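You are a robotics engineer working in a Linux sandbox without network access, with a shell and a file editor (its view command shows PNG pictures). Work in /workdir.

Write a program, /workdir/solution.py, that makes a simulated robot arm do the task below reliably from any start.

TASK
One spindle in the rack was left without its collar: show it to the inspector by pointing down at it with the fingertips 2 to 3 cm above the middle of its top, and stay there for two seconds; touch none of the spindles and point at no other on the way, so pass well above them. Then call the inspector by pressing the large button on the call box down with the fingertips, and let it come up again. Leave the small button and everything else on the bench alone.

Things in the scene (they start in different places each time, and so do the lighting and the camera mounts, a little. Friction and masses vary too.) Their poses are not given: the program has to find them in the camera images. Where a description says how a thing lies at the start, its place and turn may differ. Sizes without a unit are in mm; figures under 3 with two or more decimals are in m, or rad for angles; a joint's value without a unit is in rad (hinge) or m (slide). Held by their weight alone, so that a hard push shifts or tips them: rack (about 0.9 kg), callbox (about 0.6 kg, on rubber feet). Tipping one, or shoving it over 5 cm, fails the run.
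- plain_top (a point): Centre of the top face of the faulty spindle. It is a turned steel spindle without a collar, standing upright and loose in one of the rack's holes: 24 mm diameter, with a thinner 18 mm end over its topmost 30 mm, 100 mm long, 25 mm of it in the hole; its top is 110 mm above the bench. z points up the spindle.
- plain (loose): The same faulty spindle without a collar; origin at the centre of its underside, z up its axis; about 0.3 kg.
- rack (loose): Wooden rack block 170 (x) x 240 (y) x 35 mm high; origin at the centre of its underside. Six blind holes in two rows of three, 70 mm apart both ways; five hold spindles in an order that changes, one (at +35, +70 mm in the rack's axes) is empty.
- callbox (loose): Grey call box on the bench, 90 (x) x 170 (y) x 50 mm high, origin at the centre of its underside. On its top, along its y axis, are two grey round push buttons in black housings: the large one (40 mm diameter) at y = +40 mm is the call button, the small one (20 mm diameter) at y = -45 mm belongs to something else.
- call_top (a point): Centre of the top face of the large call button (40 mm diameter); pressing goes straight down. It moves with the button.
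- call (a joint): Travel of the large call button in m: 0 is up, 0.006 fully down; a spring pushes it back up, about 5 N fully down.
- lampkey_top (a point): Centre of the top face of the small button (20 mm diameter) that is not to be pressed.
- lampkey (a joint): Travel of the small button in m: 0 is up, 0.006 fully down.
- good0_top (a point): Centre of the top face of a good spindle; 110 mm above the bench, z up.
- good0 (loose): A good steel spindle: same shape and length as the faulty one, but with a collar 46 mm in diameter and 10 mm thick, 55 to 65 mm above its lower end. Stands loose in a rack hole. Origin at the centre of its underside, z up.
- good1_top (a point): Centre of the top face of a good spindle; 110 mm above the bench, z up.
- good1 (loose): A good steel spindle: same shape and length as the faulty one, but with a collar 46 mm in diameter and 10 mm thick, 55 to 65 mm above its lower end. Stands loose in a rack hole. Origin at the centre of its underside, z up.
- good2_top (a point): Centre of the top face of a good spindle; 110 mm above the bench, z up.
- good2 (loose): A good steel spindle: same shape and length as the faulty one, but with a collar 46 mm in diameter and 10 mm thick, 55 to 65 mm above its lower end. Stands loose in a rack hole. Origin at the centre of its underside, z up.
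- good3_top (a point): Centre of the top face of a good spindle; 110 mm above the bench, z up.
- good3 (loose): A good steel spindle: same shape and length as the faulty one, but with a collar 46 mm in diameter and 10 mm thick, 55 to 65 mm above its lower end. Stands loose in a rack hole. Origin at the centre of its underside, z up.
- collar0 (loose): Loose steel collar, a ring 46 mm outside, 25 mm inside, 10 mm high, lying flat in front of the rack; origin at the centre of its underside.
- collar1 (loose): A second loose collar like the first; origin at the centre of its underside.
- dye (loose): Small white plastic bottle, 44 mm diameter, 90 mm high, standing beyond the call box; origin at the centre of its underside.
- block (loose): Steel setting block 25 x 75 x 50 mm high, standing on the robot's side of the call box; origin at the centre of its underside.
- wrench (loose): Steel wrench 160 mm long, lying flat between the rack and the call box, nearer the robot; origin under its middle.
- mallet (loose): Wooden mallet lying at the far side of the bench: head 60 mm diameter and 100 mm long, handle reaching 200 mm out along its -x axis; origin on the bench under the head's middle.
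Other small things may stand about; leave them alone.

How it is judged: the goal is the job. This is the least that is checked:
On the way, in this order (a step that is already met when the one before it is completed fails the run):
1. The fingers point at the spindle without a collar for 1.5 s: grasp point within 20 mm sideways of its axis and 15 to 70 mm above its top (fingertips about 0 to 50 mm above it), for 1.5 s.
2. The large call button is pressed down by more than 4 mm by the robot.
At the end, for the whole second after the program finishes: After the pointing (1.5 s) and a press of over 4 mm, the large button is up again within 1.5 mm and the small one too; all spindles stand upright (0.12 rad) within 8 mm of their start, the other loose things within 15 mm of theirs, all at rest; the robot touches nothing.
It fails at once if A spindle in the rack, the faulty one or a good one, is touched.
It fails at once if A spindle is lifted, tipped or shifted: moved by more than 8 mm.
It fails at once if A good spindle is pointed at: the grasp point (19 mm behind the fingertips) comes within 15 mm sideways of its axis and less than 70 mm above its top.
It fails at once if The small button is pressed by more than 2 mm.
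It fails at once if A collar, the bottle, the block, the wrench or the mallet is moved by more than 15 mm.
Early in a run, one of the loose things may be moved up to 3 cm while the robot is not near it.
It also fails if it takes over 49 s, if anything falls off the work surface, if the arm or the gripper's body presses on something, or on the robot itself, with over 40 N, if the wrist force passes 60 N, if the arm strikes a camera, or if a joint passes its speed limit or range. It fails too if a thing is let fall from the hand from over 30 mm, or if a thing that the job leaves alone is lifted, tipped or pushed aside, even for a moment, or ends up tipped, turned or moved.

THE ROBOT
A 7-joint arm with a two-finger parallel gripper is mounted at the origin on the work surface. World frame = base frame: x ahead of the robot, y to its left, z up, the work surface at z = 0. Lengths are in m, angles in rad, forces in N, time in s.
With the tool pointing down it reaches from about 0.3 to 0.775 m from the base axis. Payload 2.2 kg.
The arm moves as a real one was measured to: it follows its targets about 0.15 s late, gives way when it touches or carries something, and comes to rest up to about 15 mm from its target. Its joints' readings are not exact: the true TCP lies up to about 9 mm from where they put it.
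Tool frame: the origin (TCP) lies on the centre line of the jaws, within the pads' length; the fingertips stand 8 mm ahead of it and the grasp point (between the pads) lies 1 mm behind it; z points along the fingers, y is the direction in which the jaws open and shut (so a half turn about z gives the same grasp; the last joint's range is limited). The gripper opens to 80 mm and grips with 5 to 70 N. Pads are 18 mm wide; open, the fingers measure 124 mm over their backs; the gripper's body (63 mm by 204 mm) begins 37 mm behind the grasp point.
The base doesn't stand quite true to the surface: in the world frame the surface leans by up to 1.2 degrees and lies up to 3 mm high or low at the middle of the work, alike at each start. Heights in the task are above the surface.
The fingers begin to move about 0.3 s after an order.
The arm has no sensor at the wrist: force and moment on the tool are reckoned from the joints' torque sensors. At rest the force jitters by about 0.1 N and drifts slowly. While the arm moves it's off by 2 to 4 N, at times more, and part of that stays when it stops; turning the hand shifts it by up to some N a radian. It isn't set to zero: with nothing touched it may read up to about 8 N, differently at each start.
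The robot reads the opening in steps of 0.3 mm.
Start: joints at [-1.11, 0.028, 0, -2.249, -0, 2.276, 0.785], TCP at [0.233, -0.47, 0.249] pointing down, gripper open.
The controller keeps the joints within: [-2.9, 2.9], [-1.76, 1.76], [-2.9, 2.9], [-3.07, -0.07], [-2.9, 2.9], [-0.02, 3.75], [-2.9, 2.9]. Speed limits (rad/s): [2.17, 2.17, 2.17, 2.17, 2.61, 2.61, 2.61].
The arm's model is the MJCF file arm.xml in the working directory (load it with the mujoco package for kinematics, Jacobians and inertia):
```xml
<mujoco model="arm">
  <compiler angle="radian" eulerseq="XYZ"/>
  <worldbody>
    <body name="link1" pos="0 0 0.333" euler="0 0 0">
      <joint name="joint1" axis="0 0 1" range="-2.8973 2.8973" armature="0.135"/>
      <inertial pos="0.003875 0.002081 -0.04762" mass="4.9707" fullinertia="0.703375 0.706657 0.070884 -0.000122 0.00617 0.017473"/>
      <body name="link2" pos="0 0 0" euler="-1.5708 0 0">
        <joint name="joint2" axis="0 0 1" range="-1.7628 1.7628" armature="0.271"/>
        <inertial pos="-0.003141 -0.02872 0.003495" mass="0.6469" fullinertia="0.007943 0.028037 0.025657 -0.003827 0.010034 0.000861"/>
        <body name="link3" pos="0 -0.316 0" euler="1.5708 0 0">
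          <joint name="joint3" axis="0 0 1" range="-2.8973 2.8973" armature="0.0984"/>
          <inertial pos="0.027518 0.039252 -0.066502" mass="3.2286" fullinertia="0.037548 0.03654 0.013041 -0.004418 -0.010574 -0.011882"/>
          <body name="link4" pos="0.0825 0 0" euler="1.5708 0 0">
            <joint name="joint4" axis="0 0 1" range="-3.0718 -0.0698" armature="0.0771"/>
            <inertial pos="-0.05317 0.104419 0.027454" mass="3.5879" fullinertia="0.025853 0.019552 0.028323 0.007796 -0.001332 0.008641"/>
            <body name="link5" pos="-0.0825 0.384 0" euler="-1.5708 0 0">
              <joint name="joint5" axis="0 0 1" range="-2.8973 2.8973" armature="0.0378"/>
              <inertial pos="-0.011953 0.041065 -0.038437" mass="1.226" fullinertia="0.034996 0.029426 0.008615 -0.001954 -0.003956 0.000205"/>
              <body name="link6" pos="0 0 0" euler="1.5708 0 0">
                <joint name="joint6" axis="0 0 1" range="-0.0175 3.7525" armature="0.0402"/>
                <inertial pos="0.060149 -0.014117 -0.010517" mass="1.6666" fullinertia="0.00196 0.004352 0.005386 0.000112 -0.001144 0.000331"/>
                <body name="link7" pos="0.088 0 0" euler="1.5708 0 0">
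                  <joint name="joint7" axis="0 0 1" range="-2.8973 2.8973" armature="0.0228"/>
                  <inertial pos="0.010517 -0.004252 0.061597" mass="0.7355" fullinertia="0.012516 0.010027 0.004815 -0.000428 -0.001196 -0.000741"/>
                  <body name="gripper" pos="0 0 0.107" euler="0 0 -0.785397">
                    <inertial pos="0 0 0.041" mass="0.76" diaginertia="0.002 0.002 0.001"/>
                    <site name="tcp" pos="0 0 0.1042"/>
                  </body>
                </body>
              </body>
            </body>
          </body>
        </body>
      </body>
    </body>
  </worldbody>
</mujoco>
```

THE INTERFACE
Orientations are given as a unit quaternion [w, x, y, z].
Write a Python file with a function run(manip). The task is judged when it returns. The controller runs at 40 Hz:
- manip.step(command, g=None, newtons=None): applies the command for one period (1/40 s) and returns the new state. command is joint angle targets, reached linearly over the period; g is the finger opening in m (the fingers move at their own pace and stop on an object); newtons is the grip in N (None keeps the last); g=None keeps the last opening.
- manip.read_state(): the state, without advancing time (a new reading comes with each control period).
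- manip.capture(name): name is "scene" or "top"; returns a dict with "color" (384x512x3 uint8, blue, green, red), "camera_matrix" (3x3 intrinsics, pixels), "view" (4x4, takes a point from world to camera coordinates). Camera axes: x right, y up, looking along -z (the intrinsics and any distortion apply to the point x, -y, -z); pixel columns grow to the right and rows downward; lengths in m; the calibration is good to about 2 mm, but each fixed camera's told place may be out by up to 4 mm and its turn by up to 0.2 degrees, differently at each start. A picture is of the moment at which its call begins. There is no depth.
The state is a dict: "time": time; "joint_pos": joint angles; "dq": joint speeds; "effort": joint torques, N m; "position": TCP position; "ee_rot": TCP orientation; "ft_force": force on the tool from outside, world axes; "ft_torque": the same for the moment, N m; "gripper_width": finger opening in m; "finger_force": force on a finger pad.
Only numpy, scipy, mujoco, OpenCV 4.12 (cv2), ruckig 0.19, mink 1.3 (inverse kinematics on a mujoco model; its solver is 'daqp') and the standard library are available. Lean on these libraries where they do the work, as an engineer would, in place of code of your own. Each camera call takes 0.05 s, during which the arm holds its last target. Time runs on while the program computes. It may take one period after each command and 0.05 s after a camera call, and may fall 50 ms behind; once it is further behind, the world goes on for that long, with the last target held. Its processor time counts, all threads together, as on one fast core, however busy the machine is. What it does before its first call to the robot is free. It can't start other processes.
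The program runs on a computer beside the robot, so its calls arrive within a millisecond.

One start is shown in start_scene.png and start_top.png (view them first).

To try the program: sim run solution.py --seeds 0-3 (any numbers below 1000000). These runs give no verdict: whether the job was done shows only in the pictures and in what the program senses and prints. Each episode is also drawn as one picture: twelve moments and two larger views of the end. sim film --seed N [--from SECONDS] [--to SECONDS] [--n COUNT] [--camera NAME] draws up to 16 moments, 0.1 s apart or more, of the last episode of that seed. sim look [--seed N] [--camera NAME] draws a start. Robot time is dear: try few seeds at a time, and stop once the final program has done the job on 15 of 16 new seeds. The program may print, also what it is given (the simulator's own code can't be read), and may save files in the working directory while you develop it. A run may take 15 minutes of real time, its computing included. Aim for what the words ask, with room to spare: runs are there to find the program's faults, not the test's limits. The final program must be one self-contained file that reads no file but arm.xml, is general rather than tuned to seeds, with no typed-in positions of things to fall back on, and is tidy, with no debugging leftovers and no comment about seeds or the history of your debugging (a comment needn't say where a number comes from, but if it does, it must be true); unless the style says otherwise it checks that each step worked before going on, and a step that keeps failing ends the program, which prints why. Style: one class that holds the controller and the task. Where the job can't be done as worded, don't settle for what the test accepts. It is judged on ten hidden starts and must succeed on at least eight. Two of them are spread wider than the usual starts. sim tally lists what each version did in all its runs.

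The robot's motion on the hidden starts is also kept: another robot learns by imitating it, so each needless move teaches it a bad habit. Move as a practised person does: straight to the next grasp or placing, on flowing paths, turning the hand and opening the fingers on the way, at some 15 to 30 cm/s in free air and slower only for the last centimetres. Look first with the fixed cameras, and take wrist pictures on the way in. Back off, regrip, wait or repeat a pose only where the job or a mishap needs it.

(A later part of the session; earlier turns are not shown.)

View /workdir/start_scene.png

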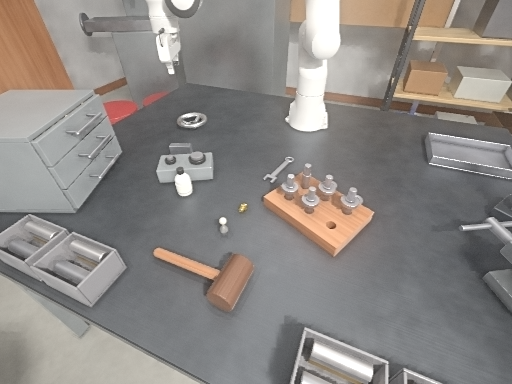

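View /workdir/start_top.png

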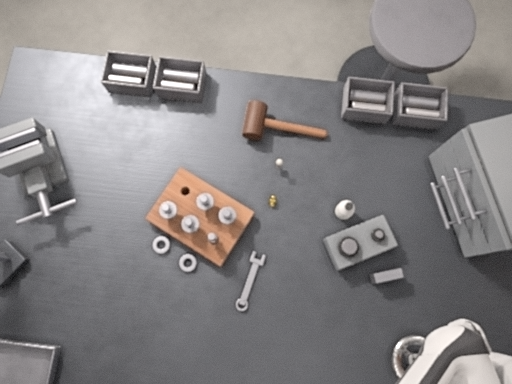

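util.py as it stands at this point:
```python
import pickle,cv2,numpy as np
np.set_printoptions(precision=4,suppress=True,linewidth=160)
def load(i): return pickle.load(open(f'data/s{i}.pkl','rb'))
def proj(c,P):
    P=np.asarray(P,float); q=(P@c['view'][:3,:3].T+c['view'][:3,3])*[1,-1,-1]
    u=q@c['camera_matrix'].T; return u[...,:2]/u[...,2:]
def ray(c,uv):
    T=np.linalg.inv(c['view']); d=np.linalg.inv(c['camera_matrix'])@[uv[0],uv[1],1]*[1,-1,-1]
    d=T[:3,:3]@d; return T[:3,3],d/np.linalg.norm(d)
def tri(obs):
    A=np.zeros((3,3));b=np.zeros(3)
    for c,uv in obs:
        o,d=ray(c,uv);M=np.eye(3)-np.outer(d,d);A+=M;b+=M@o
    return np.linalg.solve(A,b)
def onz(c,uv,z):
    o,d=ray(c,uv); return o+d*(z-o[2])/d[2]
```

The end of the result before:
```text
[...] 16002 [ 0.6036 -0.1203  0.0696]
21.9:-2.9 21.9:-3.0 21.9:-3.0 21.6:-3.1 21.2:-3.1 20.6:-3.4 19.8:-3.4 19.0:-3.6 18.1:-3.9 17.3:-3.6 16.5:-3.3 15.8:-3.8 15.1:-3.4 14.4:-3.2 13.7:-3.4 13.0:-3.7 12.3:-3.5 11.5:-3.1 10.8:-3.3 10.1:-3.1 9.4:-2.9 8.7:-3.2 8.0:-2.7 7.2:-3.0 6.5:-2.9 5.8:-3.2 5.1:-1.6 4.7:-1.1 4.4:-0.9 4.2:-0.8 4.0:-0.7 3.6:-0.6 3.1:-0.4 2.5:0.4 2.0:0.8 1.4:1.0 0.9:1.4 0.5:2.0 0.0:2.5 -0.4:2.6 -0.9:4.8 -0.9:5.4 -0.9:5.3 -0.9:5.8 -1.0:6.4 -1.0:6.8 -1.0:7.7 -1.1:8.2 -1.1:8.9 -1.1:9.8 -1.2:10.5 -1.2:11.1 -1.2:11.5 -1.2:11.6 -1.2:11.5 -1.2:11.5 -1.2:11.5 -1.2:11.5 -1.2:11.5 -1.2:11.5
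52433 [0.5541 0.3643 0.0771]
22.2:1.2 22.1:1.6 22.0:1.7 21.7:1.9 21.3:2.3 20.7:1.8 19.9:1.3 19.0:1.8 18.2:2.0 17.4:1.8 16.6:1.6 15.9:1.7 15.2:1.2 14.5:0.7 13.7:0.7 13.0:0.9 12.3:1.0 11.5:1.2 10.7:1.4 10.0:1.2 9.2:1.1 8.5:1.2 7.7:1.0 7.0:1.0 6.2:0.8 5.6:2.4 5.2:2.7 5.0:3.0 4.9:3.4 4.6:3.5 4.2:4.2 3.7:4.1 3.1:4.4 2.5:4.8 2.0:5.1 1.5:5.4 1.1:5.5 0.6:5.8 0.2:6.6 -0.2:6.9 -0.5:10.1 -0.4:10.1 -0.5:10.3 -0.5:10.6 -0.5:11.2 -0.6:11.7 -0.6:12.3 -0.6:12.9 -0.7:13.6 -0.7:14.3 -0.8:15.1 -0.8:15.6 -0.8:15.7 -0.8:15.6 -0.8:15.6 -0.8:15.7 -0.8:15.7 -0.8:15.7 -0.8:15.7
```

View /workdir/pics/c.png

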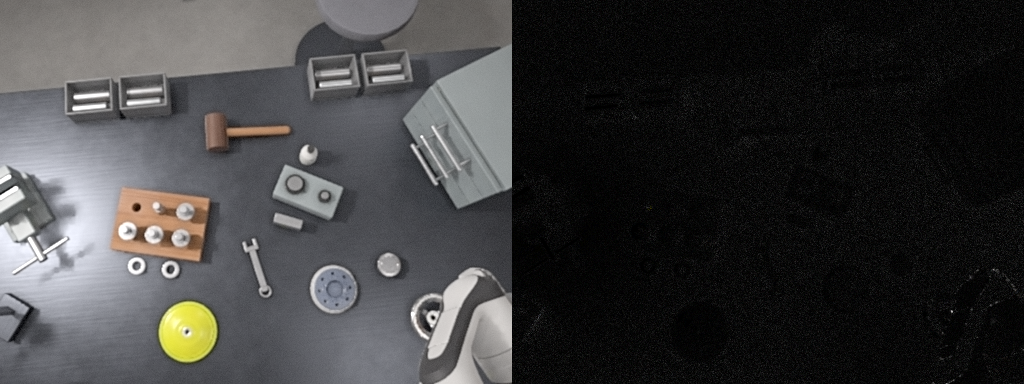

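```bash
cd /workdir; cat > an3.py <<'E'
from util import *
for k in (62592,61058,16002,52433):
    e=pickle.load(open(f'data/e{k}.pkl','rb'))
    t1=[p for p in e['pics'] if p['tag']=='hover'][0]['state']['time']
    L=[l for l in e['log'] if l[0]['time']<t1]
    t=np.array([l[0]['time'] for l in L]);q=np.array([l[0]['joint_pos'] for l in L]);c=np.array([l[2]+l[3] for l in L]);dq=np.array([l[0]['dq'] for l in L])
    print(k)
    for j in (0,1,2,3,5,6):
        v=np.gradient(q[:,j],t);a=np.gradient(v,t);m=abs(v)>.02;best=None
        if m.sum()<10: continue
        for d in np.arange(0,.12,.0125):
            y=np.interp(t-d,t,c[:,j])-q[:,j];A=np.c_[v,np.sign(v),a,v*0+1]
            s=np.linalg.lstsq(A[m],y[m])[0];r=(A[m]@s-y[m]).std()
            if d==0: s0=s
            if best is None or r<best[0]: best=(r,d,s)
        print('  j',j+1,round(best[0],4),best[1].round(3),best[2],'d0',s0)
E
python an3.py
```

```text
62592
  j 1 0.004 0.0 [0.1427 0.0159 0.0079 0.0036] d0 [0.1427 0.0159 0.0079 0.0036]
  j 2 0.0094 0.112 [ 0.0812  0.0129  0.0082 -0.011 ] d0 [ 0.173   0.0153  0.0222 -0.0106]
  j 3 0.0151 0.112 [ 0.3041 -0.0044  0.0189 -0.0078] d0 [ 0.3603 -0.005   0.0221 -0.0076]
  j 4 0.0081 0.112 [ 0.1091  0.0061  0.0026 -0.0014] d0 [ 0.2084  0.0083  0.0176 -0.0013]
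  j 6 0.0056 0.112 [ 0.0612  0.0216  0.0021 -0.0006] d0 [ 0.1568  0.0228  0.0123 -0.0009]
  j 7 0.0019 0.025 [0.128  0.0218 0.0084 0.0039] d0 [0.1522 0.0219 0.0118 0.0041]
61058
  j 1 0.002 0.0 [0.1346 0.0075 0.0096 0.0075] d0 [0.1346 0.0075 0.0096 0.0075]
  j 2 0.0121 0.112 [ 0.0697  0.014   0.0088 -0.0091] d0 [ 0.173   0.0133  0.019  -0.0081]
  j 3 0.0003 0.0 [ 0.1764  0.0045  0.0169 -0.0131] d0 [ 0.1764  0.0045  0.0169 -0.0131]
  j 4 0.0107 0.025 [ 0.1913  0.0213  0.0037 -0.0052] d0 [ 0.2153  0.0214  0.0083 -0.005 ]
  j 6 0.0097 0.025 [ 0.1188  0.0361  0.0083 -0.0058] d0 [ 0.1386  0.0364  0.0111 -0.0058]
  j 7 0.0034 0.1 [0.0586 0.0109 0.0013 0.0109] d0 [0.1573 0.011  0.0115 0.011 ]
16002
  j 1 0.0038 0.0 [0.1428 0.0144 0.0076 0.0039] d0 [0.1428 0.0144 0.0076 0.0039]
  j 2 0.0103 0.112 [ 0.0831  0.011   0.0081 -0.0108] d0 [ 0.1797  0.0119  0.0212 -0.0097]
  j 3 0.0151 0.112 [ 0.1662  0.0015  0.0204 -0.008 ] d0 [ 0.2065  0.0014  0.0239 -0.0077]
  j 4 0.0081 0.05 [ 0.1482  0.0165  0.0052 -0.003 ] d0 [ 0.1937  0.0172  0.0134 -0.0025]
  j 6 0.0082 0.05 [ 0.0912  0.0327  0.0068 -0.0034] d0 [ 0.1325  0.0325  0.012  -0.0034]
  j 7 0.0022 0.025 [0.1266 0.0214 0.008  0.0042] d0 [0.1509 0.0215 0.0114 0.0043]
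52433
  j 1 0.0049 0.062 [ 0.0891  0.0136  0.0028 -0.0028] d0 [ 0.1494  0.0136  0.0094 -0.0021]
  j 2 0.0106 0.112 [ 0.0738  0.0128  0.0073 -0.0093] d0 [ 0.1626  0.0153  0.02   -0.0086]
  j 3 0.0154 0.112 [ 0.0844  0.0107  0.0006 -0.0081] d0 [ 0.1344  0.0167  0.0118 -0.0128]
  j 4 0.0081 0.05 [ 0.1642  0.0154  0.0051 -0.0017] d0 [ 0.2075  0.0165  0.0139 -0.0012]
  j 6 0.0082 0.025 [ 0.1132  0.0346  0.009  -0.0043] d0 [ 0.1335  0.0343  0.0116 -0.0044]
  j 7 0.0052 0.088 [0.0528 0.0149 0.0016 0.0149] d0 [0.1377 0.0154 0.0095 0.0154]
```

```bash
cd /workdir; cat > solution.py <<'E'
"""Point at the spindle that has no collar, then press the large button on the call box.

The two fixed cameras locate the rack and the call box by fitting their outlines to image edges.
On the way in, the hand is located in the same pictures as its target, which cancels the errors
of both the camera mounts and the joint readings. The press is ended and confirmed by force.
"""
import cv2
import mink
import mujoco
import numpy as np
import ruckig
from scipy.optimize import least_squares
from scipy.spatial.transform import Rotation

UP = np.array([0.0, 0.0, 1.0])


def circle(centre, radius, count, contrast=0):
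    """Level outline, as rows of point, outward normal and contrast (+1: brighter outside,
    -1: darker outside, 0: either)."""
    angle = np.linspace(0, 2 * np.pi, count, endpoint=False)
    normal = np.c_[np.cos(angle), np.sin(angle), np.zeros(count)]
    return np.c_[centre + radius * normal, normal, np.full(count, contrast)]


def rectangle(half_x, half_y, z, pitch, contrast=0):
    """Outline of a level rectangle, without its corners."""
    xs, ys = (np.linspace(0.012 - h, h - 0.012, round(2 * h / pitch)) for h in (half_x, half_y))
    return np.array([[s * half_x, y, z, s, 0, 0, contrast] for s in (-1, 1) for y in ys]
                    + [[x, s * half_y, z, 0, s, 0, contrast] for s in (-1, 1) for x in xs])


def placed(outline, rotation, origin):
    return np.c_[outline[:, :3] @ rotation.T + origin, outline[:, 3:6] @ rotation.T, outline[:, 6]]


def project(camera, points):
    """Pixels of world points under a 3 x 4 projection matrix."""
    h = points @ camera[:, :3].T + camera[:, 3]
    return h[..., :2] / h[..., 2:]


def sample(image, pixels, method=cv2.INTER_LINEAR):
    """Image values at a rows x columns x 2 array of pixels."""
    values = cv2.remap(image, pixels.astype(np.float32), None, method, borderMode=cv2.BORDER_REPLICATE)
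    return values.astype(np.float32)


def woodiness(colour):
    """1 for the orange of wood, 0 for the greys of bench and steel."""
    blue, green, red = np.moveaxis(colour, -1, 0)
    return (np.clip(((red - blue) / (red + 10) - 0.10) / 0.12, 0, 1)
            * np.clip(((red - green) / (red + 10) - 0.03) / 0.07, 0, 1))


DT = 1 / 40
CAMERAS = ("scene", "top")
TRIES = 3

# Bench and things. A thing's pose is (x, y, yaw) on the bench.
BENCH_PLANE = np.array([-0.015, 0.0145, 0.0077])  # z = a x + b y + c, measured with the cameras
BENCH_TILT = Rotation.from_rotvec([BENCH_PLANE[1], -BENCH_PLANE[0], 0]).as_matrix()
SEARCH_X, SEARCH_Y = (0.22, 0.88), (-0.56, 0.56)
RACK_HALF, RACK_TOP = (0.085, 0.120), 0.035
HOLES = np.array([[x, y, 0] for x in (-0.035, 0.035) for y in (-0.07, 0, 0.07)])  # last one empty
COLLAR_TOP, SPINDLE_TOP = 0.075, 0.110
BOX_HALF, BOX_TOP = (0.045, 0.085), 0.050
CALL_TOP, SMALL_TOP = np.array([0, 0.040, 0.073]), np.array([0, -0.045, 0.073])
CALL_TRAVEL = 0.006
OUTLINES = {
    "rack": rectangle(*RACK_HALF, RACK_TOP, 0.008),
    "callbox": np.r_[rectangle(*BOX_HALF, BOX_TOP, 0.008), circle(CALL_TOP, 0.020, 20, -1)],
}

# Hand, in the tool frame: the dark cap on top of the wrist and the lower rim of the gripper's body.
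TIP = 0.008
WRIST_CAP = circle([0, 0, -0.290], 0.036, 48, +1)
BODY_RIM = rectangle(0.020, 0.100, -0.038, 0.004, -1)

# Motion. Heights are of the fingertips.
POINT_GAP, POINT_TIME = 0.025, 2.0
PASS_GAP = 0.105  # above the spindles' tops while travelling
PRESS_GAP, LEAVE_GAP = 0.014, 0.060  # above the button: start of the slow press, end of the job
FREE_SPEED, PRESS_SPEED = 0.27, 0.025
ACCELERATION, JERK = 0.7, 4.0
PRESS_FORCE = 8.5
ARM_LAG, SERVO_P, SERVO_I, SERVO_LIMIT = 0.15, 0.8, 5.0, 0.06


class Inspection:
    """Controller and task."""

    def __init__(self, manip):
        self.manip = manip
        self.model = mujoco.MjModel.from_xml_path("arm.xml")
        self.data = mujoco.MjData(self.model)
        self.ik = mink.Configuration(self.model)
        self.ik_tool = mink.FrameTask("tcp", "site", position_cost=1.0, orientation_cost=1.0)
        self.ik_posture = mink.PostureTask(self.model, cost=[0, 0, 0.05, 0, 0, 0, 0])
        self.ik_limits = [mink.ConfigurationLimit(self.model, min_distance_from_limits=0.1)]

        self.state = manip.read_state()
        joints = np.array(self.state["joint_pos"])
        self.ik.update(joints)
        self.ik_posture.set_target(joints)
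        _, qx, qy, _ = self.state["ee_rot"]
        self.downward = np.array([0, qx, qy, 0]) / np.hypot(qx, qy)

        self.clock = 0.0
        self.last_tick = self.state["time"]
        self.goal = self.tips()
        self.strokes = []
        self.history = [(0.0, joints)]
        self.integral = np.zeros(7)

        self.mounts = {name: np.zeros(6) for name in CAMERAS}  # corrections to the told poses
        self.poses = {}
        self.hand_error = np.zeros(3)  # where the cameras see the hand, less where the joints put it

    # ---- motion: overlapping straight strokes, so that corners are rounded ----

    def tips(self):
        """Fingertip position according to the joints."""
        tool = Rotation.from_quat(self.state["ee_rot"], scalar_first=True)
        return self.state["position"] + tool.apply([0, 0, TIP])

    def stroke(self, shift, speed=FREE_SPEED, start=None, end=None):
        """Add a straight move that starts (or ends) at a given time, or now. Returns its end."""
        shift = np.array(shift, float)
        length = max(np.linalg.norm(shift), 1e-6)
        request, profile = ruckig.InputParameter(1), ruckig.Trajectory(1)
        request.current_position, request.target_position = [0.0], [length]
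        request.max_velocity, request.max_acceleration, request.max_jerk = [speed], [ACCELERATION], [JERK]
        ruckig.Ruckig(1).calculate(request, profile)
        if end is not None:
            start = end - profile.duration
        start = self.clock if start is None else max(start, self.clock)
        self.strokes.append((start, profile, shift / length, length))
        self.goal = self.goal + shift
        return start + profile.duration

    def path(self, time):
        """Planned fingertip position."""
        point = self.goal.copy()
        for start, profile, direction, length in self.strokes:
            done = profile.at_time(np.clip(time - start, 0, profile.duration))[0][0]
            point -= direction * (length - done)
        return point

    def path_end(self):
        return max((start + profile.duration for start, profile, _, _ in self.strokes), default=0.0)

    def halt(self):
        self.goal, self.strokes = self.path(self.clock), []

    def tick(self, lead=0.0, integrate=True):
        """One control period along the path, with feedback against joint friction and sag."""
        self.state = self.manip.read_state()
        self.clock += DT + np.clip(self.state["time"] - self.last_tick, 0, 2 * DT)
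        self.ik_tool.set_target(mink.SE3(np.r_[self.downward, self.path(self.clock + lead) + TIP * UP]))
        for _ in range(2):
            rate = mink.solve_ik(self.ik, [self.ik_tool, self.ik_posture], DT, "daqp", 1e-6,
                                 limits=self.ik_limits)
            self.ik.integrate_inplace(rate, DT)
        self.history = self.history[-20:] + [(self.clock + lead, self.ik.q)]

        times, planned = map(np.array, zip(*self.history))
        due = np.array([np.interp(self.clock - DT - ARM_LAG, times, q) for q in planned.T])
        error = np.clip(due - self.state["joint_pos"], -SERVO_LIMIT, SERVO_LIMIT)
        if integrate:
            self.integral = np.clip(self.integral + SERVO_I * DT * error, -SERVO_LIMIT, SERVO_LIMIT)
        self.state = self.manip.step(self.ik.q + SERVO_P * error + self.integral, 0.0, 20.0)
        self.last_tick = self.state["time"]

    def run_until(self, time):
        while self.clock < time:
            self.tick()

    def settle(self, tolerance):
        """Finish the path and wait until the joints put the fingertips at its end."""
        self.run_until(self.path_end() + ARM_LAG)
        deadline = self.clock + 2.0
        while np.linalg.norm(self.tips() - self.goal) > tolerance:
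            if self.clock > deadline:
                raise RuntimeError("the arm does not reach its target")
            self.tick()

    # ---- pictures and edges ----

    def shoot(self):
        """A picture from each camera, with the arm's pose at that moment."""
        shots = {}
        for name in CAMERAS:
            self.tick()
            self.tick(lead=DT)  # the target is held for two periods during the capture
            self.data.qpos[:] = self.manip.read_state()["joint_pos"]
            shot = shots[name] = dict(self.manip.capture(name), name=name)
            mujoco.mj_kinematics(self.model, self.data)
            tcp = self.data.site("tcp")
            shot["tool"] = (tcp.xmat.reshape(3, 3).copy(), tcp.xpos.copy())
            shot["links"] = self.data.xpos[1:].copy()
        return shots

    def camera(self, shot, mount=None):
        """Projection matrix of a picture, with its mount corrected by a shift and a turn."""
        mount = self.mounts[shot["name"]] if mount is None else mount
        view = shot["view"][:3] * [[1], [-1], [-1]]
        view[:, 3] += mount[:3]
        return shot["camera_matrix"] @ cv2.Rodrigues(mount[3:])[0] @ view

    def arm_mask(self, shot):
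        """Pixels that the arm and hand may cover."""
        camera, (rotation, tcp) = self.camera(shot), shot["tool"]
        body = tcp + np.array([[0, -0.07, -0.07], [0, 0.07, -0.07]]) @ rotation.T
        limbs = [(a, b, 0.075) for a, b in zip(shot["links"][:-1], shot["links"][1:])]
        mask = np.zeros(shot["color"].shape[:2], np.uint8)
        for a, b, radius in limbs + [(*body, 0.045), (body.mean(0), tcp, 0.02)]:
            depth = min(camera[2] @ np.r_[a, 1], camera[2] @ np.r_[b, 1])
            width = int(2 * radius * shot["camera_matrix"][0, 0] / depth)
            cv2.line(mask, *map(tuple, project(camera, np.array([a, b])).astype(int).tolist()), 1, width)
        return mask

    @staticmethod
    def in_view(shot, pixels):
        height, width = shot["color"].shape[:2]
        return ((pixels > 3) & (pixels < (width - 4, height - 4))).all(-1)

    @staticmethod
    def trace(camera, outline):
        """An outline's pixels and its outward normals in the picture."""
        points, normals = outline[:, :3], outline[:, 3:6]
        pixels = project(camera, points)
        along = project(camera, points + 1e-3 * np.cross(UP, normals)) - pixels
        across = along[:, ::-1] * [1, -1] / np.linalg.norm(along, axis=1, keepdims=True)
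        outward = ((project(camera, points + 1e-3 * normals) - pixels) * across).sum(1)
        return pixels, across * np.sign(outward)[:, None]

    @staticmethod
    def strength(step, contrast):
        """Edge strength of a colour step (outside less inside), given the expected contrast."""
        mean = np.full(3, 1 / 3, np.float32)
        return np.where(contrast == 0, np.sqrt(np.square(step) @ mean), contrast * (step @ mean))

    def edges(self, shot, camera, outline, reach):
        """The strongest edge within reach (pixels) of each point: place, normal, whether found."""
        pixels, normals = self.trace(camera, outline)
        offsets = np.arange(-reach - 0.5, reach + 0.51, 0.25)
        profile = sample(shot["color"], pixels[:, None] + offsets[:, None] * normals[:, None], cv2.INTER_CUBIC)
        slope = self.strength(profile[:, 4:] - profile[:, :-4], outline[:, 6:])
        best = slope.argmax(1)
        inner = np.clip(best, 1, slope.shape[1] - 2)
        before, peak, after = (slope[np.arange(len(slope)), inner + k] for k in (-1, 0, 1))
        found = (best == inner) & (peak > 6) & self.in_view(shot, pixels)
        offset = offsets[inner + 2] + 0.125 * (before - after) / np.minimum(before - 2 * peak + after, -1e-3)
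        return pixels + offset[:, None] * normals, normals, found

    def fit(self, shots, views, start, spread, reaches):
        """Fit parameters to edges. views(x) gives a camera and an outline for each shot; spread is
        the uncertainty of start. Returns the parameters and, per shot, which points lie on an edge."""
        z = np.zeros(len(start))
        for reach in reaches:
            seen = [self.edges(shot, *view, reach) for shot, view in zip(shots, views(start + z * spread))]

            def misses(z):
                return [np.where(found, ((project(camera, outline[:, :3]) - at) * normals).sum(1), 2 * reach)
                        for (camera, outline), (at, normals, found) in zip(views(start + z * spread), seen)]

            def residuals(z):
                miss, scale = np.concatenate(misses(z)), reach / 3
                return np.r_[np.sign(miss) * scale * np.sqrt(np.log1p((miss / scale) ** 2)), 0.7 * z]

            z = least_squares(residuals, z, max_nfev=6, ftol=1e-4).x
            self.tick()
        return start + z * spread, [np.abs(miss) < 0.8 for miss in misses(z)]

    # ---- finding the things ----

    @staticmethod
    def frame(pose):
        """Rotation and origin of a thing standing on the bench."""
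        x, y, yaw = pose
        cos, sin = np.cos(yaw), np.sin(yaw)
        turn = np.array([[cos, -sin, 0], [sin, cos, 0], [0, 0, 1]])
        return BENCH_TILT @ turn, np.array([x, y, BENCH_PLANE @ (x, y, 1)])

    def on(self, pose, points):
        rotation, origin = self.frame(pose)
        return points @ rotation.T + origin

    def plan_view(self, shot, height, cell):
        """The picture resampled at a height above the bench (columns along x, rows along y)."""
        grid = np.array([[cell, 0, SEARCH_X[0]], [0, cell, SEARCH_Y[0]], [0, 0, 1]])
        lift = np.array([[1, 0, 0], [0, 1, 0], BENCH_PLANE + height * UP, [0, 0, 1]])
        size = tuple(int((high - low) / cell) for low, high in (SEARCH_X, SEARCH_Y))
        plan = cv2.warpPerspective(shot["color"], self.camera(shot) @ lift @ grid, size,
                                   flags=cv2.INTER_LINEAR | cv2.WARP_INVERSE_MAP, borderMode=cv2.BORDER_REPLICATE)
        return plan.astype(np.float32)

    def spot_rack(self, shot):
        """Rough pose, up to a half turn, of the wooden rectangle that has the rack's size."""
        cell, band = 0.005, 0.025
        wood = woodiness(self.plan_view(shot, RACK_TOP, cell))
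        x, y = np.meshgrid(*[np.arange(-36, 37) * cell] * 2)
        matches = []
        for yaw in np.radians(np.arange(-90, 90, 5)):
            beyond = np.maximum(abs(x * np.cos(yaw) + y * np.sin(yaw)) - RACK_HALF[0],
                                abs(y * np.cos(yaw) - x * np.sin(yaw)) - RACK_HALF[1])
            inside, outside = (beyond < 0) & (beyond > -band), (beyond > cell) & (beyond < band)
            kernel = (inside / inside.sum() - outside / outside.sum()).astype(np.float32)
            _, score, _, (column, row) = cv2.minMaxLoc(cv2.filter2D(wood, -1, kernel, borderType=cv2.BORDER_CONSTANT))
            matches.append((score, SEARCH_X[0] + column * cell, SEARCH_Y[0] + row * cell, yaw))
        return np.array(max(matches)[1:])

    def spot_callbox(self, shot):
        """Rough pose of a large and a small dark ring on an even face."""
        cell, housing_top = 0.0025, 0.062
        grey = np.log(self.plan_view(shot, housing_top, cell).mean(2) + 10)
        radius = np.hypot(*np.meshgrid(*[np.arange(-16, 17) * cell] * 2))

        def dark_ring(*radii):
            kernels = [np.exp(-0.5 * ((radius - r) / 0.0015) ** 2).astype(np.float32) for r in radii]
            inner, ring, outer = (cv2.filter2D(grey, -1, k / k.sum()) for k in kernels)
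            return np.minimum(inner, outer) - ring

        large = dark_ring(0.014, 0.024, 0.035)
        small = cv2.dilate(dark_ring(0.003, 0.014, 0.025), np.ones((3, 3)))
        peaks = np.argwhere(large == cv2.dilate(large, np.ones((9, 9))))
        peaks = peaks[np.argsort(-large[tuple(peaks.T)])[:20], ::-1]
        yaws = np.radians(np.arange(-180, 180, 2))
        axes = np.c_[-np.sin(yaws), np.cos(yaws)]
        partners = sample(small, peaks[:, None] + axes * (SMALL_TOP[1] - CALL_TOP[1]) / cell)
        face = rectangle(BOX_HALF[0] - 0.008, BOX_HALF[1] - 0.008, BOX_TOP, 0.008)[:, :3]
        matches = []
        for peak, partner in zip(peaks, partners):
            k = partner.argmax()
            pose = np.r_[(SEARCH_X[0], SEARCH_Y[0]) + peak * cell - CALL_TOP[1] * axes[k], yaws[k]]
            shade = sample(shot["color"], project(self.camera(shot), self.on(pose, face))[None]).mean(2)
            matches.append((min(large[peak[1], peak[0]], partner[k]) - np.log(shade + 10).std(), *pose))
        return np.array(max(matches)[1:])

    def plain_hole(self, shot, pose):
        """Hole (rack axes) of the spindle without a collar, or None if the picture is not clear."""
        camera = self.camera(shot)

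        def colours(radius, height):
            rings = HOLES[:, None] + circle(height * UP, radius, 24)[:, :3]
            return sample(shot["color"], project(camera, self.on(pose, rings)))

        bare = woodiness(colours(0.018, COLLAR_TOP)).mean(1)
        order = np.argsort(-bare)
        if bare[order[1]] - bare[order[2]] < 0.25:
            return None
        # Of the two places without a collar, one shows a steel top and the other is the empty hole.
        steel = colours(0.004, SPINDLE_TOP)[..., 0].mean(1) + colours(0.004, RACK_TOP)[..., 0].mean(1)
        empty, plain = sorted(order[:2], key=lambda hole: steel[hole])
        return HOLES[plain] if np.allclose(abs(HOLES[empty]), HOLES[-1]) else None

    def survey(self):
        """Locate both things, bring the cameras into agreement, and return the plain spindle's top."""
        spread = np.r_[[0.02, 0.02, 0.2] * 2, ([0.0023] * 3 + [0.002] * 3) * 2]
        for _ in range(TRIES):
            shots = self.shoot()
            start = np.r_[self.spot_rack(shots["top"]), self.spot_callbox(shots["top"]), np.zeros(12)]

            def views(x):
                cameras = [self.camera(shots[name], mount) for name, mount in zip(CAMERAS, x[6:].reshape(2, 6))]
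                things = [placed(outline, *self.frame(pose)) for outline, pose in zip(OUTLINES.values(), (x[:3], x[3:6]))]
                return [(camera, thing) for camera in cameras for thing in things]

            x, hits = self.fit([shots[name] for name in CAMERAS for _ in OUTLINES], views, start, spread, (5, 3, 1.5, 1.5))
            hole = self.plain_hole(shots["top"], x[:3])
            if hole is not None and min(map(np.mean, hits)) > 0.35 and np.abs(x[6:] / spread[6:]).max() < 3.5:
                self.poses = dict(zip(OUTLINES, (x[:3], x[3:6])))
                self.mounts = dict(zip(CAMERAS, x[6:].reshape(2, 6)))
                return hole + SPINDLE_TOP * UP
        raise RuntimeError("the call box, the rack and its one plain spindle cannot all be made out")

    def follow(self, name, shots):
        """Find a thing again, in case it has been moved. Returns whether it was seen."""
        outline, pose = OUTLINES[name], self.poses[name]
        shots = list(shots.values())
        masks = [self.arm_mask(shot) for shot in shots]
        shifts = np.stack(np.meshgrid(*[np.arange(-12, 13) * 0.003] * 2), -1).reshape(-1, 2)
        matches = []
        for turn in np.radians(np.arange(-15, 16, 3)):
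            score = 0
            for shot, mask in zip(shots, masks):
                camera, turned = self.camera(shot), placed(outline[::2], *self.frame(pose + turn * UP))
                pixels, normals = self.trace(camera, turned)
                slopes = [project(camera, turned[:, :3] + 0.01 * axis) - pixels for axis in BENCH_TILT.T[:2]]
                pixels = pixels + np.tensordot(shifts / 0.01, slopes, 1)
                step = sample(shot["color"], pixels + normals) - sample(shot["color"], pixels - normals)
                clear = 1 - sample(mask, pixels, cv2.INTER_NEAREST)
                score = score + (clear * (np.clip(self.strength(step, turned[:, 6]), 0, 30) - 8)).sum(1)
            matches.append((score.max(), *shifts[score.argmax()], turn))
            if len(matches) % 3 == 0:
                self.tick()

        guess = pose + max(matches)[1:]
        points = self.on(guess, outline[:, :3])
        parts = []
        for shot, mask in zip(shots, masks):
            hidden = sample(mask, project(self.camera(shot), points)[None], cv2.INTER_NEAREST)[0]
            parts.append((shot, self.camera(shot), outline[hidden == 0]))
        parts = [part for part in parts if len(part[2]) >= 10]
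        if not parts:
            return False
        found, hits = self.fit([shot for shot, _, _ in parts],
                               lambda x: [(camera, placed(part, *self.frame(x))) for _, camera, part in parts],
                               guess, np.array([0.005, 0.005, 0.05]), (2.5, 1.5))
        hits = np.concatenate(hits)
        if hits.mean() < 0.5 or hits.sum() < 30:
            return False
        if np.linalg.norm(self.on(found, outline[:, :3]) - self.on(pose, outline[:, :3]), axis=1).max() > 0.004:
            self.poses[name] = found
        return True

    def find_hand(self, shots):
        """Update the hand's error from the wrist cap (top) and the body's near rim (scene)."""
        rim = placed(BODY_RIM, *shots["scene"]["tool"])
        sight = np.linalg.inv(shots["scene"]["view"])[:3, 3] - rim[:, :3]
        facing = (rim[:, 3:6] * sight).sum(1) > 0.25 * np.linalg.norm(sight, axis=1)
        parts = [(self.camera(shots["scene"]), rim[facing]),
                 (self.camera(shots["top"]), placed(WRIST_CAP, *shots["top"]["tool"]))]
        error, hits = self.fit([shots["scene"], shots["top"]],
                               lambda x: [(camera, placed(part, np.eye(3), x)) for camera, part in parts],
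                               self.hand_error, np.full(3, 0.005), (5, 2.5, 1.5))
        seen = hits[0].sum() >= 10 and np.linalg.norm(error) < 0.018
        if seen:
            self.hand_error = error
        return seen

    # ---- the task ----

    def target(self, name, point):
        """What the joints must read for the fingertips to be at a point of a thing."""
        return self.on(self.poses[name], point) - self.hand_error

    def aim(self, name, point):
        """Look at the thing and the hand and bend the path to the point. Returns whether both were seen."""
        shots = self.shoot()
        seen = self.follow(name, shots) & self.find_hand(shots)
        self.stroke(self.target(name, point) - self.goal, speed=0.1)
        return seen

    def travel(self, name, point, level, start=None):
        """Cross at the passing level and curve down to the point, taking aim on the way in."""
        end = self.target(name, point)
        arrival = self.stroke(np.r_[end[:2], level] - self.goal, start=start)
        self.stroke(end - self.goal, start=arrival - 0.5)
        self.run_until(arrival - 0.6)
        return self.aim(name, point)

    def point_at(self, spindle, level):
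        spot = spindle + POINT_GAP * UP
        self.travel("rack", spot, level)
        for _ in range(TRIES):
            self.settle(0.002)
            since = self.clock
            shots = self.shoot()
            seen = self.follow("rack", shots) & self.find_hand(shots)
            if seen and np.abs(self.target("rack", spot) - self.tips()).max() < 0.003:
                self.run_until(since + POINT_TIME - 0.5)
                self.follow("callbox", self.shoot())
                self.run_until(since + POINT_TIME + 0.1)
                return
            self.stroke(self.target("rack", spot) - self.goal, speed=0.1)
        raise RuntimeError("the cameras do not confirm that the fingertips are above the plain spindle")

    def push(self):
        """Push down to the button's stop. Returns whether its spring and then its stop were felt."""
        top = self.target("callbox", CALL_TOP)[2]
        end = self.stroke([0, 0, top - CALL_TRAVEL - 0.016 - self.goal[2]], PRESS_SPEED, start=self.path_end() - 0.2)
        heights, forces, idle = [], [], None
        while self.clock < end + ARM_LAG:
            self.tick(integrate=idle is None)
            heights.append(self.tips()[2] - top)
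            forces.append(self.state["ft_force"][2])
            if idle is None and heights[-1] < 0.006:
                idle = np.median(forces[-8:])
            if forces[-1] - (np.median(forces) if idle is None else idle) > PRESS_FORCE:
                break
        else:
            return False
        above_stop = np.array(heights) - heights[-1]
        spring = np.array(forces)[(above_stop > 0.001) & (above_stop < 0.005)]
        return idle is not None and abs(heights[-1] + CALL_TRAVEL) < 0.006 and len(spring) > 0 and spring.mean() - idle > 1.0

    def press(self, level):
        spot = CALL_TOP + PRESS_GAP * UP
        risen = self.stroke([0, 0, level - self.goal[2]])
        seen = self.travel("callbox", spot, level, start=risen - 0.45)
        for _ in range(TRIES):
            if seen:
                pressed = self.push()
                self.halt()
                self.stroke(self.target("callbox", CALL_TOP + LEAVE_GAP * UP) - self.goal, start=self.clock + 0.1)
                while self.tips()[2] < self.target("callbox", spot)[2] and self.clock < self.path_end():
                    self.tick(integrate=False)
                self.settle(0.01)
                if pressed:
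                    return
            seen = self.aim("callbox", spot)
        raise RuntimeError("the call button was not felt to go down" if seen else "the call box or the hand is not seen")

    def run(self):
        try:
            spindle = self.survey()
            level = self.target("rack", spindle)[2] + PASS_GAP
            self.point_at(spindle, level)
            self.press(level)
        except RuntimeError as failure:
            print(f"Stopped: {failure}.")
            self.halt()
            self.run_until(self.clock + 0.5)


def run(manip):
    Inspection(manip).run()
E
cat > off.py <<'E'
from util import *
import solution as S, mujoco, time
class Fake:
    def __init__(s,state): s.state=state
    def read_state(s): return s.state
def mk(d):
    I=S.Inspection(Fake(d['state'])); I.tick=lambda *a,**k:None
    I.shoot=lambda: shots(I,d); return I
def shots(I,d):
    out={}
    for n in S.CAMERAS:
        I.data.qpos[:]=(d.get('state2',d['state']) if n=='top' else d['state'])['joint_pos']; mujoco.mj_kinematics(I.model,I.data); t=I.data.site('tcp')
        out[n]=dict(d[n],name=n,tool=(t.xmat.reshape(3,3).copy(),t.xpos.copy()),links=I.data.xpos[1:].copy())
    return out
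if __name__=='__main__':
    for i in range(16):
        I=mk(load(i)); f=I.fit; rec=[]
        I.fit=lambda *a:(rec.append(f(*a)),rec[-1])[1]
        t=time.process_time()
        try: h=I.survey()
        except RuntimeError as e: h=e
        x,hits=rec[-1]
        print(i,h,x[:6],(x[6:]*1000).round(1),np.round([k.mean() for k in hits],2),round(time.process_time()-t,2))
E
python off.py
```

```text
0 [-0.035  0.     0.11 ] [ 0.45    0.1919 -0.5402  0.4699 -0.1844  0.087 ] [ 0.5 -3.  -1.3  0.6  0.1 -2.3 -0.  -1.8 -3.6  1.7 -1.   1.9] [0.83 0.88 1.   0.9 ] 0.17
1 [ 0.035 -0.07   0.11 ] [ 0.6199 -0.1421  0.7981  0.6533  0.1948  0.1323] [-1.8  1.8  1.3 -1.6 -1.8  0.5 -1.5  0.5 -1.3 -0.2 -1.9  0.5] [0.84 0.55 0.79 1.  ] 0.18
2 [0.035 0.    0.11 ] [ 0.5335  0.2509 -0.2328  0.5793 -0.1535 -0.4926] [ 1.3  0.4  1.7 -1.6  0.6 -1.3  0.6 -2.  -2.8  1.9 -0.1  1.1] [0.82 0.89 0.88 1.  ] 0.18
3 [-0.035 -0.07   0.11 ] [ 0.5512 -0.3205 -0.2876  0.5517  0.3267 -0.0248] [-0.4  0.2 -0.1 -0.2 -0.6  1.3 -0.4 -0.1 -2.4  0.3  2.5 -1.1] [0.77 0.89 0.77 0.96] 0.18
4 [-0.035 -0.07   0.11 ] [ 0.5714  0.1971 -0.2466  0.523  -0.2794 -0.0825] [ 0.7 -0.5 -2.  -0.9 -0.7 -1.1  1.   0.8 -1.2  0.1 -0.2  1.8] [0.76 0.9  0.61 0.79] 0.2
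5 [0.035 0.    0.11 ] [ 0.4584 -0.1753  0.04    0.4916  0.2331 -0.2921] [-0.3  1.3  0.8 -0.8 -0.  -0.6 -0.2 -0.5 -3.9  0.2  1.4 -0. ] [0.5  0.93 0.98 0.98] 0.19
6 [-0.035  0.07   0.11 ] [ 0.4536  0.167  -0.1485  0.5104 -0.2402  0.12  ] [ 0.5  0.5 -2.  -1.2 -0.1 -1.2  1.   0.9 -3.3 -0.7 -0.1  1.3] [0.84 0.92 1.   0.82] 0.18
7 [ 0.035 -0.07   0.11 ] [ 0.5997 -0.1126 -0.2729  0.6308  0.2368  0.6839] [ 0.2  0.2 -0.3  0.3 -0.1  2.5  0.2  0.  -1.1  0.2  1.2 -1.7] [0.77 0.9  0.9  0.99] 0.17
8 [-0.035  0.07   0.11 ] [ 0.5296  0.1727 -0.1316  0.5436 -0.1665 -0.1558] [ 0.4  1.6 -0.8 -1.7  0.4  0.9  1.   0.4 -5.   0.  -0.2 -0.5] [0.89 0.88 0.85 0.9 ] 0.18
9 [-0.035  0.     0.11 ] [ 0.6355 -0.3021  0.2923  0.6515  0.2851  0.506 ] [ 1.3 -1.2  1.2 -0.4 -1.2  0.   0.4 -2.4 -1.8  2.9  0.5  1.4] [0.66 0.76 0.81 1.  ] 0.19
10 [-0.035 -0.07   0.11 ] [ 0.6327  0.2328 -0.2891  0.625  -0.1678  0.5298] [ 1.   0.5 -2.2 -1.5  0.1 -0.6  1.6  0.6 -4.9  0.5  0.1  1. ] [0.89 0.93 0.75 0.86] 0.17
11 [-0.035  0.07   0.11 ] [ 0.4765  0.1813 -0.6978  0.4472 -0.3202 -0.4147] [-0.7  1.4 -0.4 -1.4  0.  -1.2 -0.3  0.7 -2.9 -0.2 -1.1  0.7] [0.78 0.87 0.81 0.76] 0.18
12 [ 0.035 -0.07   0.11 ] [ 0.6308 -0.1404 -0.2123  0.6311  0.2659 -0.5643] [-0.7  1.4  1.  -0.5 -1.5  1.2 -0.5 -0.1 -2.7  0.7  0.  -0. ] [0.75 0.74 1.   0.96] 0.18
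13 [-0.035  0.     0.11 ] [ 0.5352 -0.2258 -0.582   0.5878  0.2449 -0.2519] [-0.4 -0.9  1.6 -0.3 -0.   1.  -1.  -1.8 -1.4  1.6  1.  -1.1] [0.79 0.95 0.82 0.99] 0.17
14 [-0.035 -0.07   0.11 ] [ 0.6441 -0.1626  0.3709  0.675   0.1851  0.1225] [-0.6  0.2 -0.9 -0.7 -2.  -0.6 -0.3  0.4 -2.7 -0.2  0.1  1.6] [0.88 0.9  0.91 1.  ] 0.17
15 [-0.035  0.     0.11 ] [ 0.6589  0.2225 -0.2469  0.6279 -0.1397  0.0039] [-0.6  0.3 -0.2 -1.5  0.5 -1.2 -0.4  0.1 -2.3  0.7 -2.1  0.6] [0.89 0.92 0.91 0.92] 0.17
```

```bash
cd /workdir; cat > ov.py <<'E'
from off import *
def tile(I,sh,outl,ctr,Sc,size=380):
    cam=I.camera(sh); uv=S.project(cam,ctr); A=np.array([[Sc,0,size/2-Sc*uv[0]],[0,Sc,size/2-Sc*uv[1]]])
    im=cv2.warpAffine(sh['color'],A,(size,size),flags=cv2.INTER_CUBIC)
    for p in S.project(cam,outl[:,:3]):
        q=A@[*p,1]; cv2.circle(im,(int(q[0]*16),int(q[1]*16)),16,(0,0,255),-1,cv2.LINE_AA,4)
    return im
if __name__=='__main__':
  rows=[]
  for k in (62592,61058,16002,52433):
    e=pickle.load(open(f'data/e{k}.pkl','rb')); I=mk(e['pics'][1]); I.survey(); row=[]
    for p in e['pics']:
        if p['tag'] in('point','hover'):
            sh=shots(I,p); o=S.placed(S.BODY_RIM,*sh['scene']['tool']); row.append(tile(I,sh['scene'],o,o[:,:3].mean(0),3.5))
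            o=S.placed(S.WRIST_CAP,*sh['top']['tool']); row.append(tile(I,sh['top'],o,o[:,:3].mean(0),6))
    rows.append(np.hstack(row))
  cv2.imwrite('pics/c.png',np.vstack(rows))
E
python ov.py
```

View /workdir/pics/c.png

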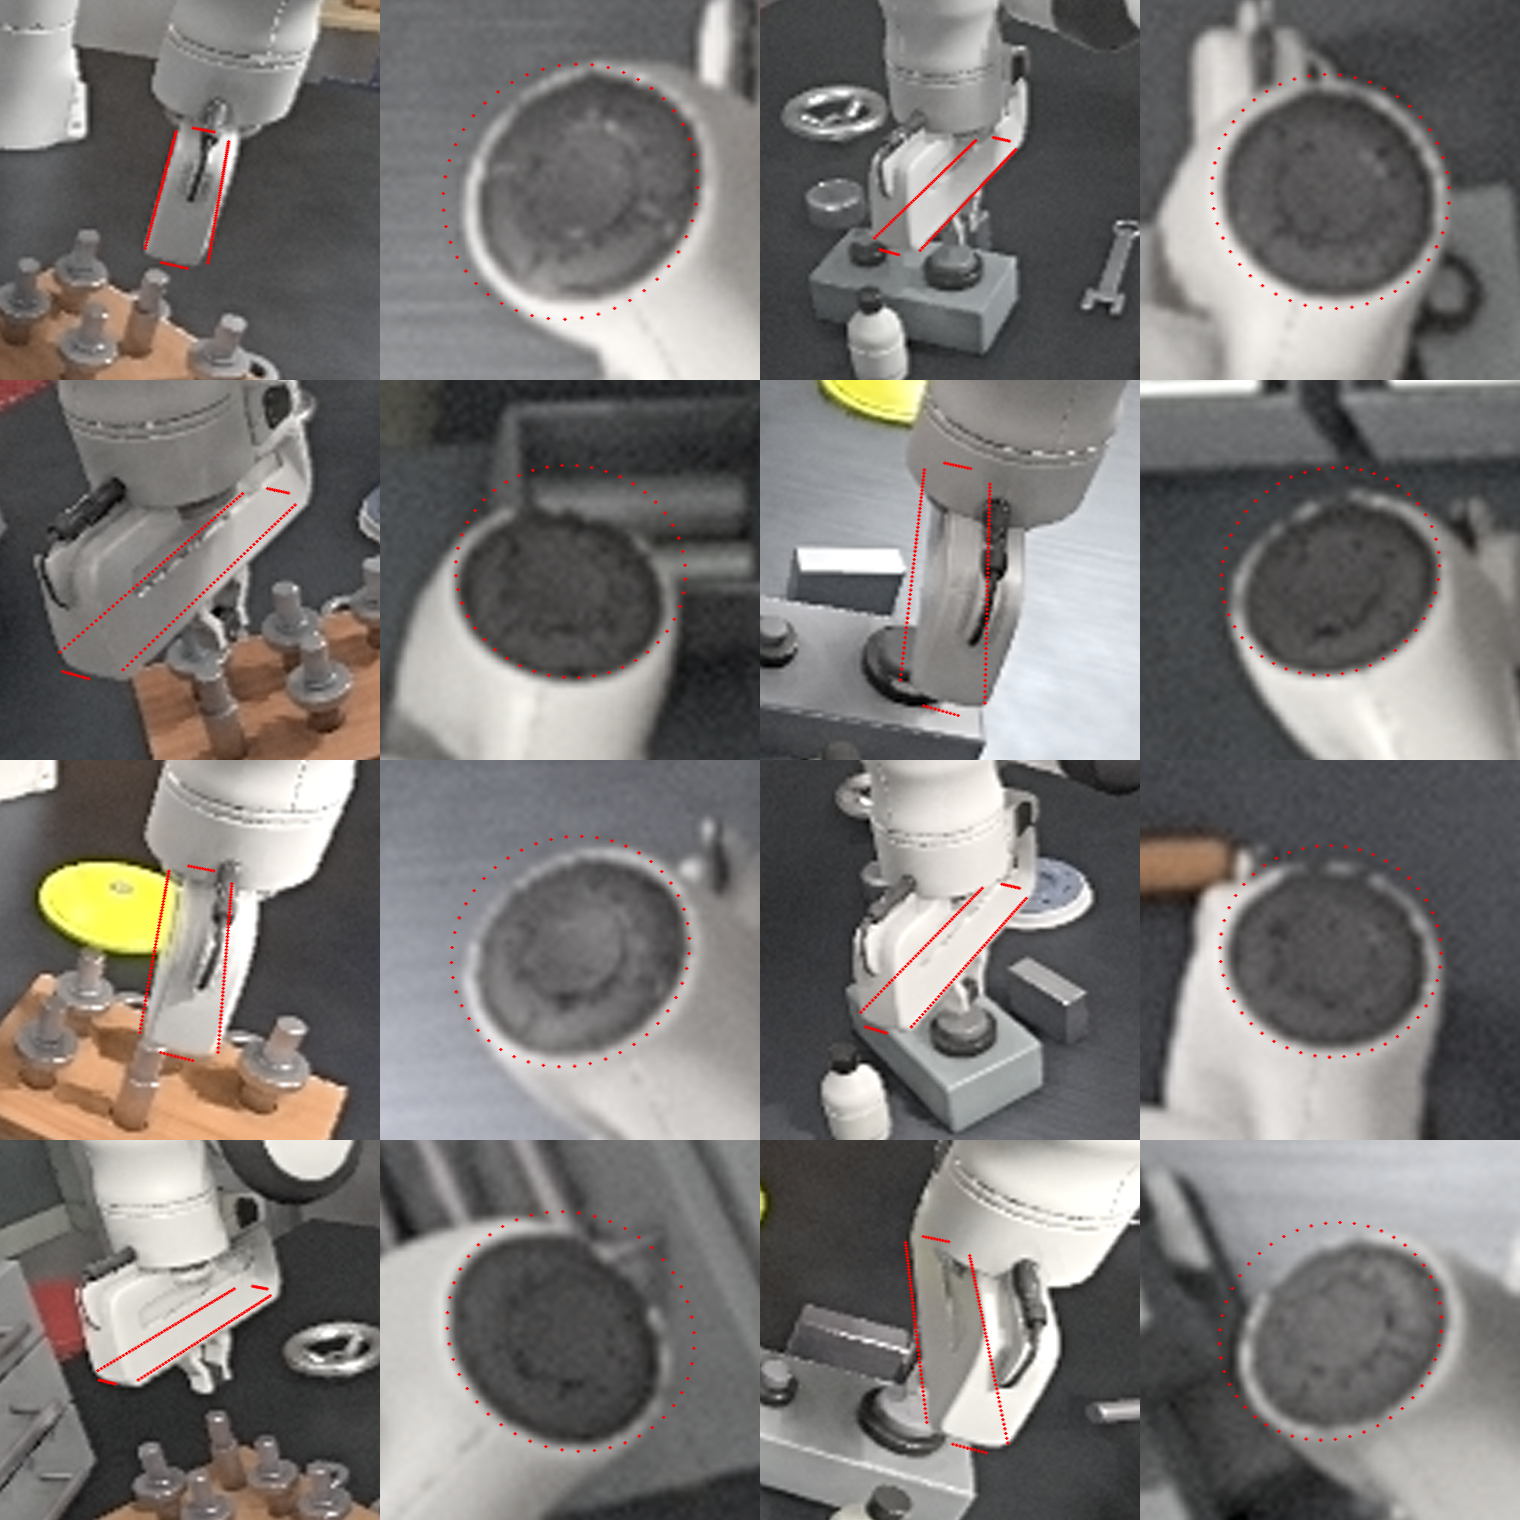

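```bash
cd /workdir; python - <<'E'
s=open('solution.py').read()
s=s.replace('''# Hand, in the tool frame: the dark cap on top of the wrist and the lower rim of the gripper's body.
TIP = 0.008
WRIST_CAP = circle([0, 0, -0.290], 0.036, 48, +1)
BODY_RIM = rectangle(0.020, 0.100, -0.038, 0.004, -1)
''','''# The hand's marks, measured in pictures: the dark cap on top of the wrist (frame of link 6) and
# the lower rim of the gripper's body (tool frame).
WRIST_CAP = placed(circle(np.zeros(3), 0.032, 48, +1), Rotation.from_euler("xz", [-90, -10], degrees=True).as_matrix(),
                   [0.086, 0.076, 0])
BODY_RIM = rectangle(0.020, 0.100, -0.038, 0.004)
TIP = 0.008
SHOW_ANGLE = np.radians(50)  # between the body's long axis and the scene camera's line of sight
''')
s=s.replace('''            shot["links"] =''','''            wrist = self.data.body("link6")
            shot["wrist"] = (wrist.xmat.reshape(3, 3).copy(), wrist.xpos.copy())
            shot["links"] =''')
s=s.replace('''placed(WRIST_CAP, *shots["top"]["tool"])''','''placed(WRIST_CAP, *shots["top"]["wrist"])''')
open('solution.py','w').write(s)
s=open('off.py').read()
s=s.replace("links=I","wrist=(I.data.body('link6').xmat.reshape(3,3).copy(),I.data.body('link6').xpos.copy()),links=I")
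open('off.py','w').write(s)
E
cat > cal.py <<'E'
from off import *
import sys,glob
from scipy.optimize import least_squares
from scipy.sparse import lil_matrix
from scipy.spatial.transform import Rotation as Ro
eps=[]
for f in sorted(glob.glob('data/e*.pkl')+glob.glob('data/r*.pkl')):
    e=pickle.load(open(f,'rb')); I=mk(e['pics'][0]); I.survey()
    eps.append((I,e['pics'][0],[p for p in e['pics'][1:] if p['tag'] in('above','point','hover','end','look')],f))
g0=np.array([.086,.076,0,.032,-10,.020,.100,-.038,0]); gs=np.array([.01,.01,.002,.005,10,.005,.005,1e-5,.002])
es=np.r_[[.02,.02,.2]*2,([.0023]*3+[.002]*3)*2,[.004]*7]
NR=S.rectangle(.02,.1,0,.004)
def shapes(g):
    cap=S.placed(S.circle(np.zeros(3),g[3],48,1),Ro.from_euler('xz',[-90,g[4]],degrees=True).as_matrix(),g[:3])
    rim=NR.copy(); rim[:,0]+=rim[:,3]*(g[5]-.02); rim[:,1]+=rim[:,4]*(g[6]-.1)+g[8]; rim[:,2]=g[7]
    return cap,rim
def views(ep,g,x):
    I,d,ps,_=ep; cap,rim=shapes(g); out=[]
    cams={n:I.camera(dict(d[n],name=n),m) for n,m in zip(S.CAMERAS,x[6:18].reshape(2,6))}
    for n in S.CAMERAS:
        for o,p in zip(S.OUTLINES.values(),(x[:3],x[3:6])): out.append((d[n],cams[n],S.placed(o,*I.frame(p)),None))
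    for p in ps:
        I.data.qpos[:]=p['state']['joint_pos']+x[18:]; mujoco.mj_kinematics(I.model,I.data); t=I.data.site('tcp')
        r=S.placed(rim,t.xmat.reshape(3,3),t.xpos); si=np.linalg.inv(p['scene']['view'])[:3,3]-r[:,:3]
        out.append((p['scene'],cams['scene'],r,(r[:,3:6]*si).sum(1)>.25*np.linalg.norm(si,axis=1)))
        I.data.qpos[:]=p['state2']['joint_pos']+x[18:]; mujoco.mj_kinematics(I.model,I.data); t=I.data.body('link6')
        out.append((p['top'],cams['top'],S.placed(cap,t.xmat.reshape(3,3),t.xpos),None))
    return out
x0=[np.r_[ep[0].poses['rack'],ep[0].poses['callbox'],np.zeros(19)] for ep in eps]
z=np.r_[np.zeros(9),np.concatenate([np.r_[np.zeros(6),ep[0].mounts['scene'],ep[0].mounts['top'],np.zeros(7)]/es for ep in eps])]
def un(z): return g0+z[:9]*gs,[a+b*es for a,b in zip(x0,z[9:].reshape(-1,25))]
for reach in (5,3,2,1.5,1.5):
    g,xs=un(z); seen=[]
    for ep,x in zip(eps,xs):
        l=[]
        for sh,cam,o,m in views(ep,g,x):
            at,n,f=ep[0].edges(sh,cam,o,reach); l.append((at,n,f if m is None else f&m))
        seen.append(l)
    def miss(z):
        g,xs=un(z)
        return [[((S.project(cam,o[:,:3])-at)*n).sum(1)[f] for (sh,cam,o,m),(at,n,f) in zip(views(ep,g,x),l)] for ep,x,l in zip(eps,xs,seen)]
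    def res(z):
        m=np.concatenate([np.concatenate(a) for a in miss(z)]);c=reach/3
        return np.r_[np.sign(m)*c*np.sqrt(np.log1p((m/c)**2)),.7*z]
    ns=[sum(map(len,a)) for a in miss(z)]; sp=lil_matrix((sum(ns)+len(z),len(z))); o=0
    for i,n in enumerate(ns): sp[o:o+n,:9]=1; sp[o:o+n,9+25*i:34+25*i]=1; o+=n
    for i in range(len(z)): sp[o+i,i]=1
    from scipy.optimize._numdiff import approx_derivative,group_columns
    gr=group_columns(sp)
    z=least_squares(res,z,jac=lambda z:approx_derivative(res,z,method='2-point',sparsity=(sp,gr)).toarray(),max_nfev=8).x
g,xs=un(z); print('g',g)
for ep,x,m in zip(eps,xs,miss(z)):
    I=ep[0]; offs=[]
    for p in (ep[2][1],ep[2][-1]):
        P=[]
        for dq in (0,x[18:]):
            I.data.qpos[:]=p['state']['joint_pos']+dq; mujoco.mj_kinematics(I.model,I.data);P.append(I.data.site('tcp').xpos.copy())
        offs.append(((P[1]-P[0])*1000).round(1))
    print(ep[3],(x[18:]*1000).round(1),offs,(x[6:18]*1000).round(1)); print('    ',np.round([np.median(abs(a)) if len(a) else 0 for a in m],2))
E
time python cal.py
```

```text
g [  0.0881   0.07     0.0016   0.0333 -11.561    0.0177   0.0945  -0.038    0.0009]
data/e16002.pkl [ 1.2  4.7  0.8 -1.1  1.4  1.1  2.3] [array([-1.5,  0.8, -3.3]), array([-1. ,  1.6, -3.3])] [ 1.4  1.4  0.8 -1.8  1.1 -1.2 -0.3 -2.3 -2.   2.6 -0.3  1. ]
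     [0.13 0.18 0.23 0.15 0.2  0.14 0.41 0.06 0.25 0.13 0.17 0.13]
data/e52433.pkl [-0.4  1.9  2.3 -2.4  6.5 -2.4  3.1] [array([-0.4,  2.5, -2.4]), array([-2.5,  0.4, -2.6])] [ 0.4  0.5  1.  -1.4  0.3  0.6  0.9 -1.  -1.3  0.1  0.8 -0.7]
     [0.14 0.13 0.24 0.36 0.14 0.1  0.17 0.14 0.26 0.1  0.19 0.11]
data/e61058.pkl [ 0.9  5.1  2.5 -4.2  2.1 -2.2 -0.3] [array([-2.3,  3.2, -5.7]), array([-3.9,  1.2, -5.6])] [-0.   1.4  2.3 -1.3 -1.1  0.1 -2.   1.8 -0.7 -0.5 -2.8  1.6]
     [0.14 0.58 0.14 0.19 0.13 0.18 0.15 0.2  0.16 0.14 0.24 0.15]
data/e62592.pkl [ 0.2  0.2 -0.9 -4.1  1.   3.4  1.8] [array([-1. , -0.8, -1.3]), array([-1.4,  0.1, -1.2])] [ 0.3 -2.  -1.8  0.3  0.3 -1.9 -0.5 -2.9 -1.8  2.3 -1.2  1.7]
     [0.13 0.18 0.25 0.11 0.42 0.14 0.17 0.16 0.14 0.1  0.11 0.15]

real	0m7.882s
user	0m22.389s
sys	0m0.216s
```

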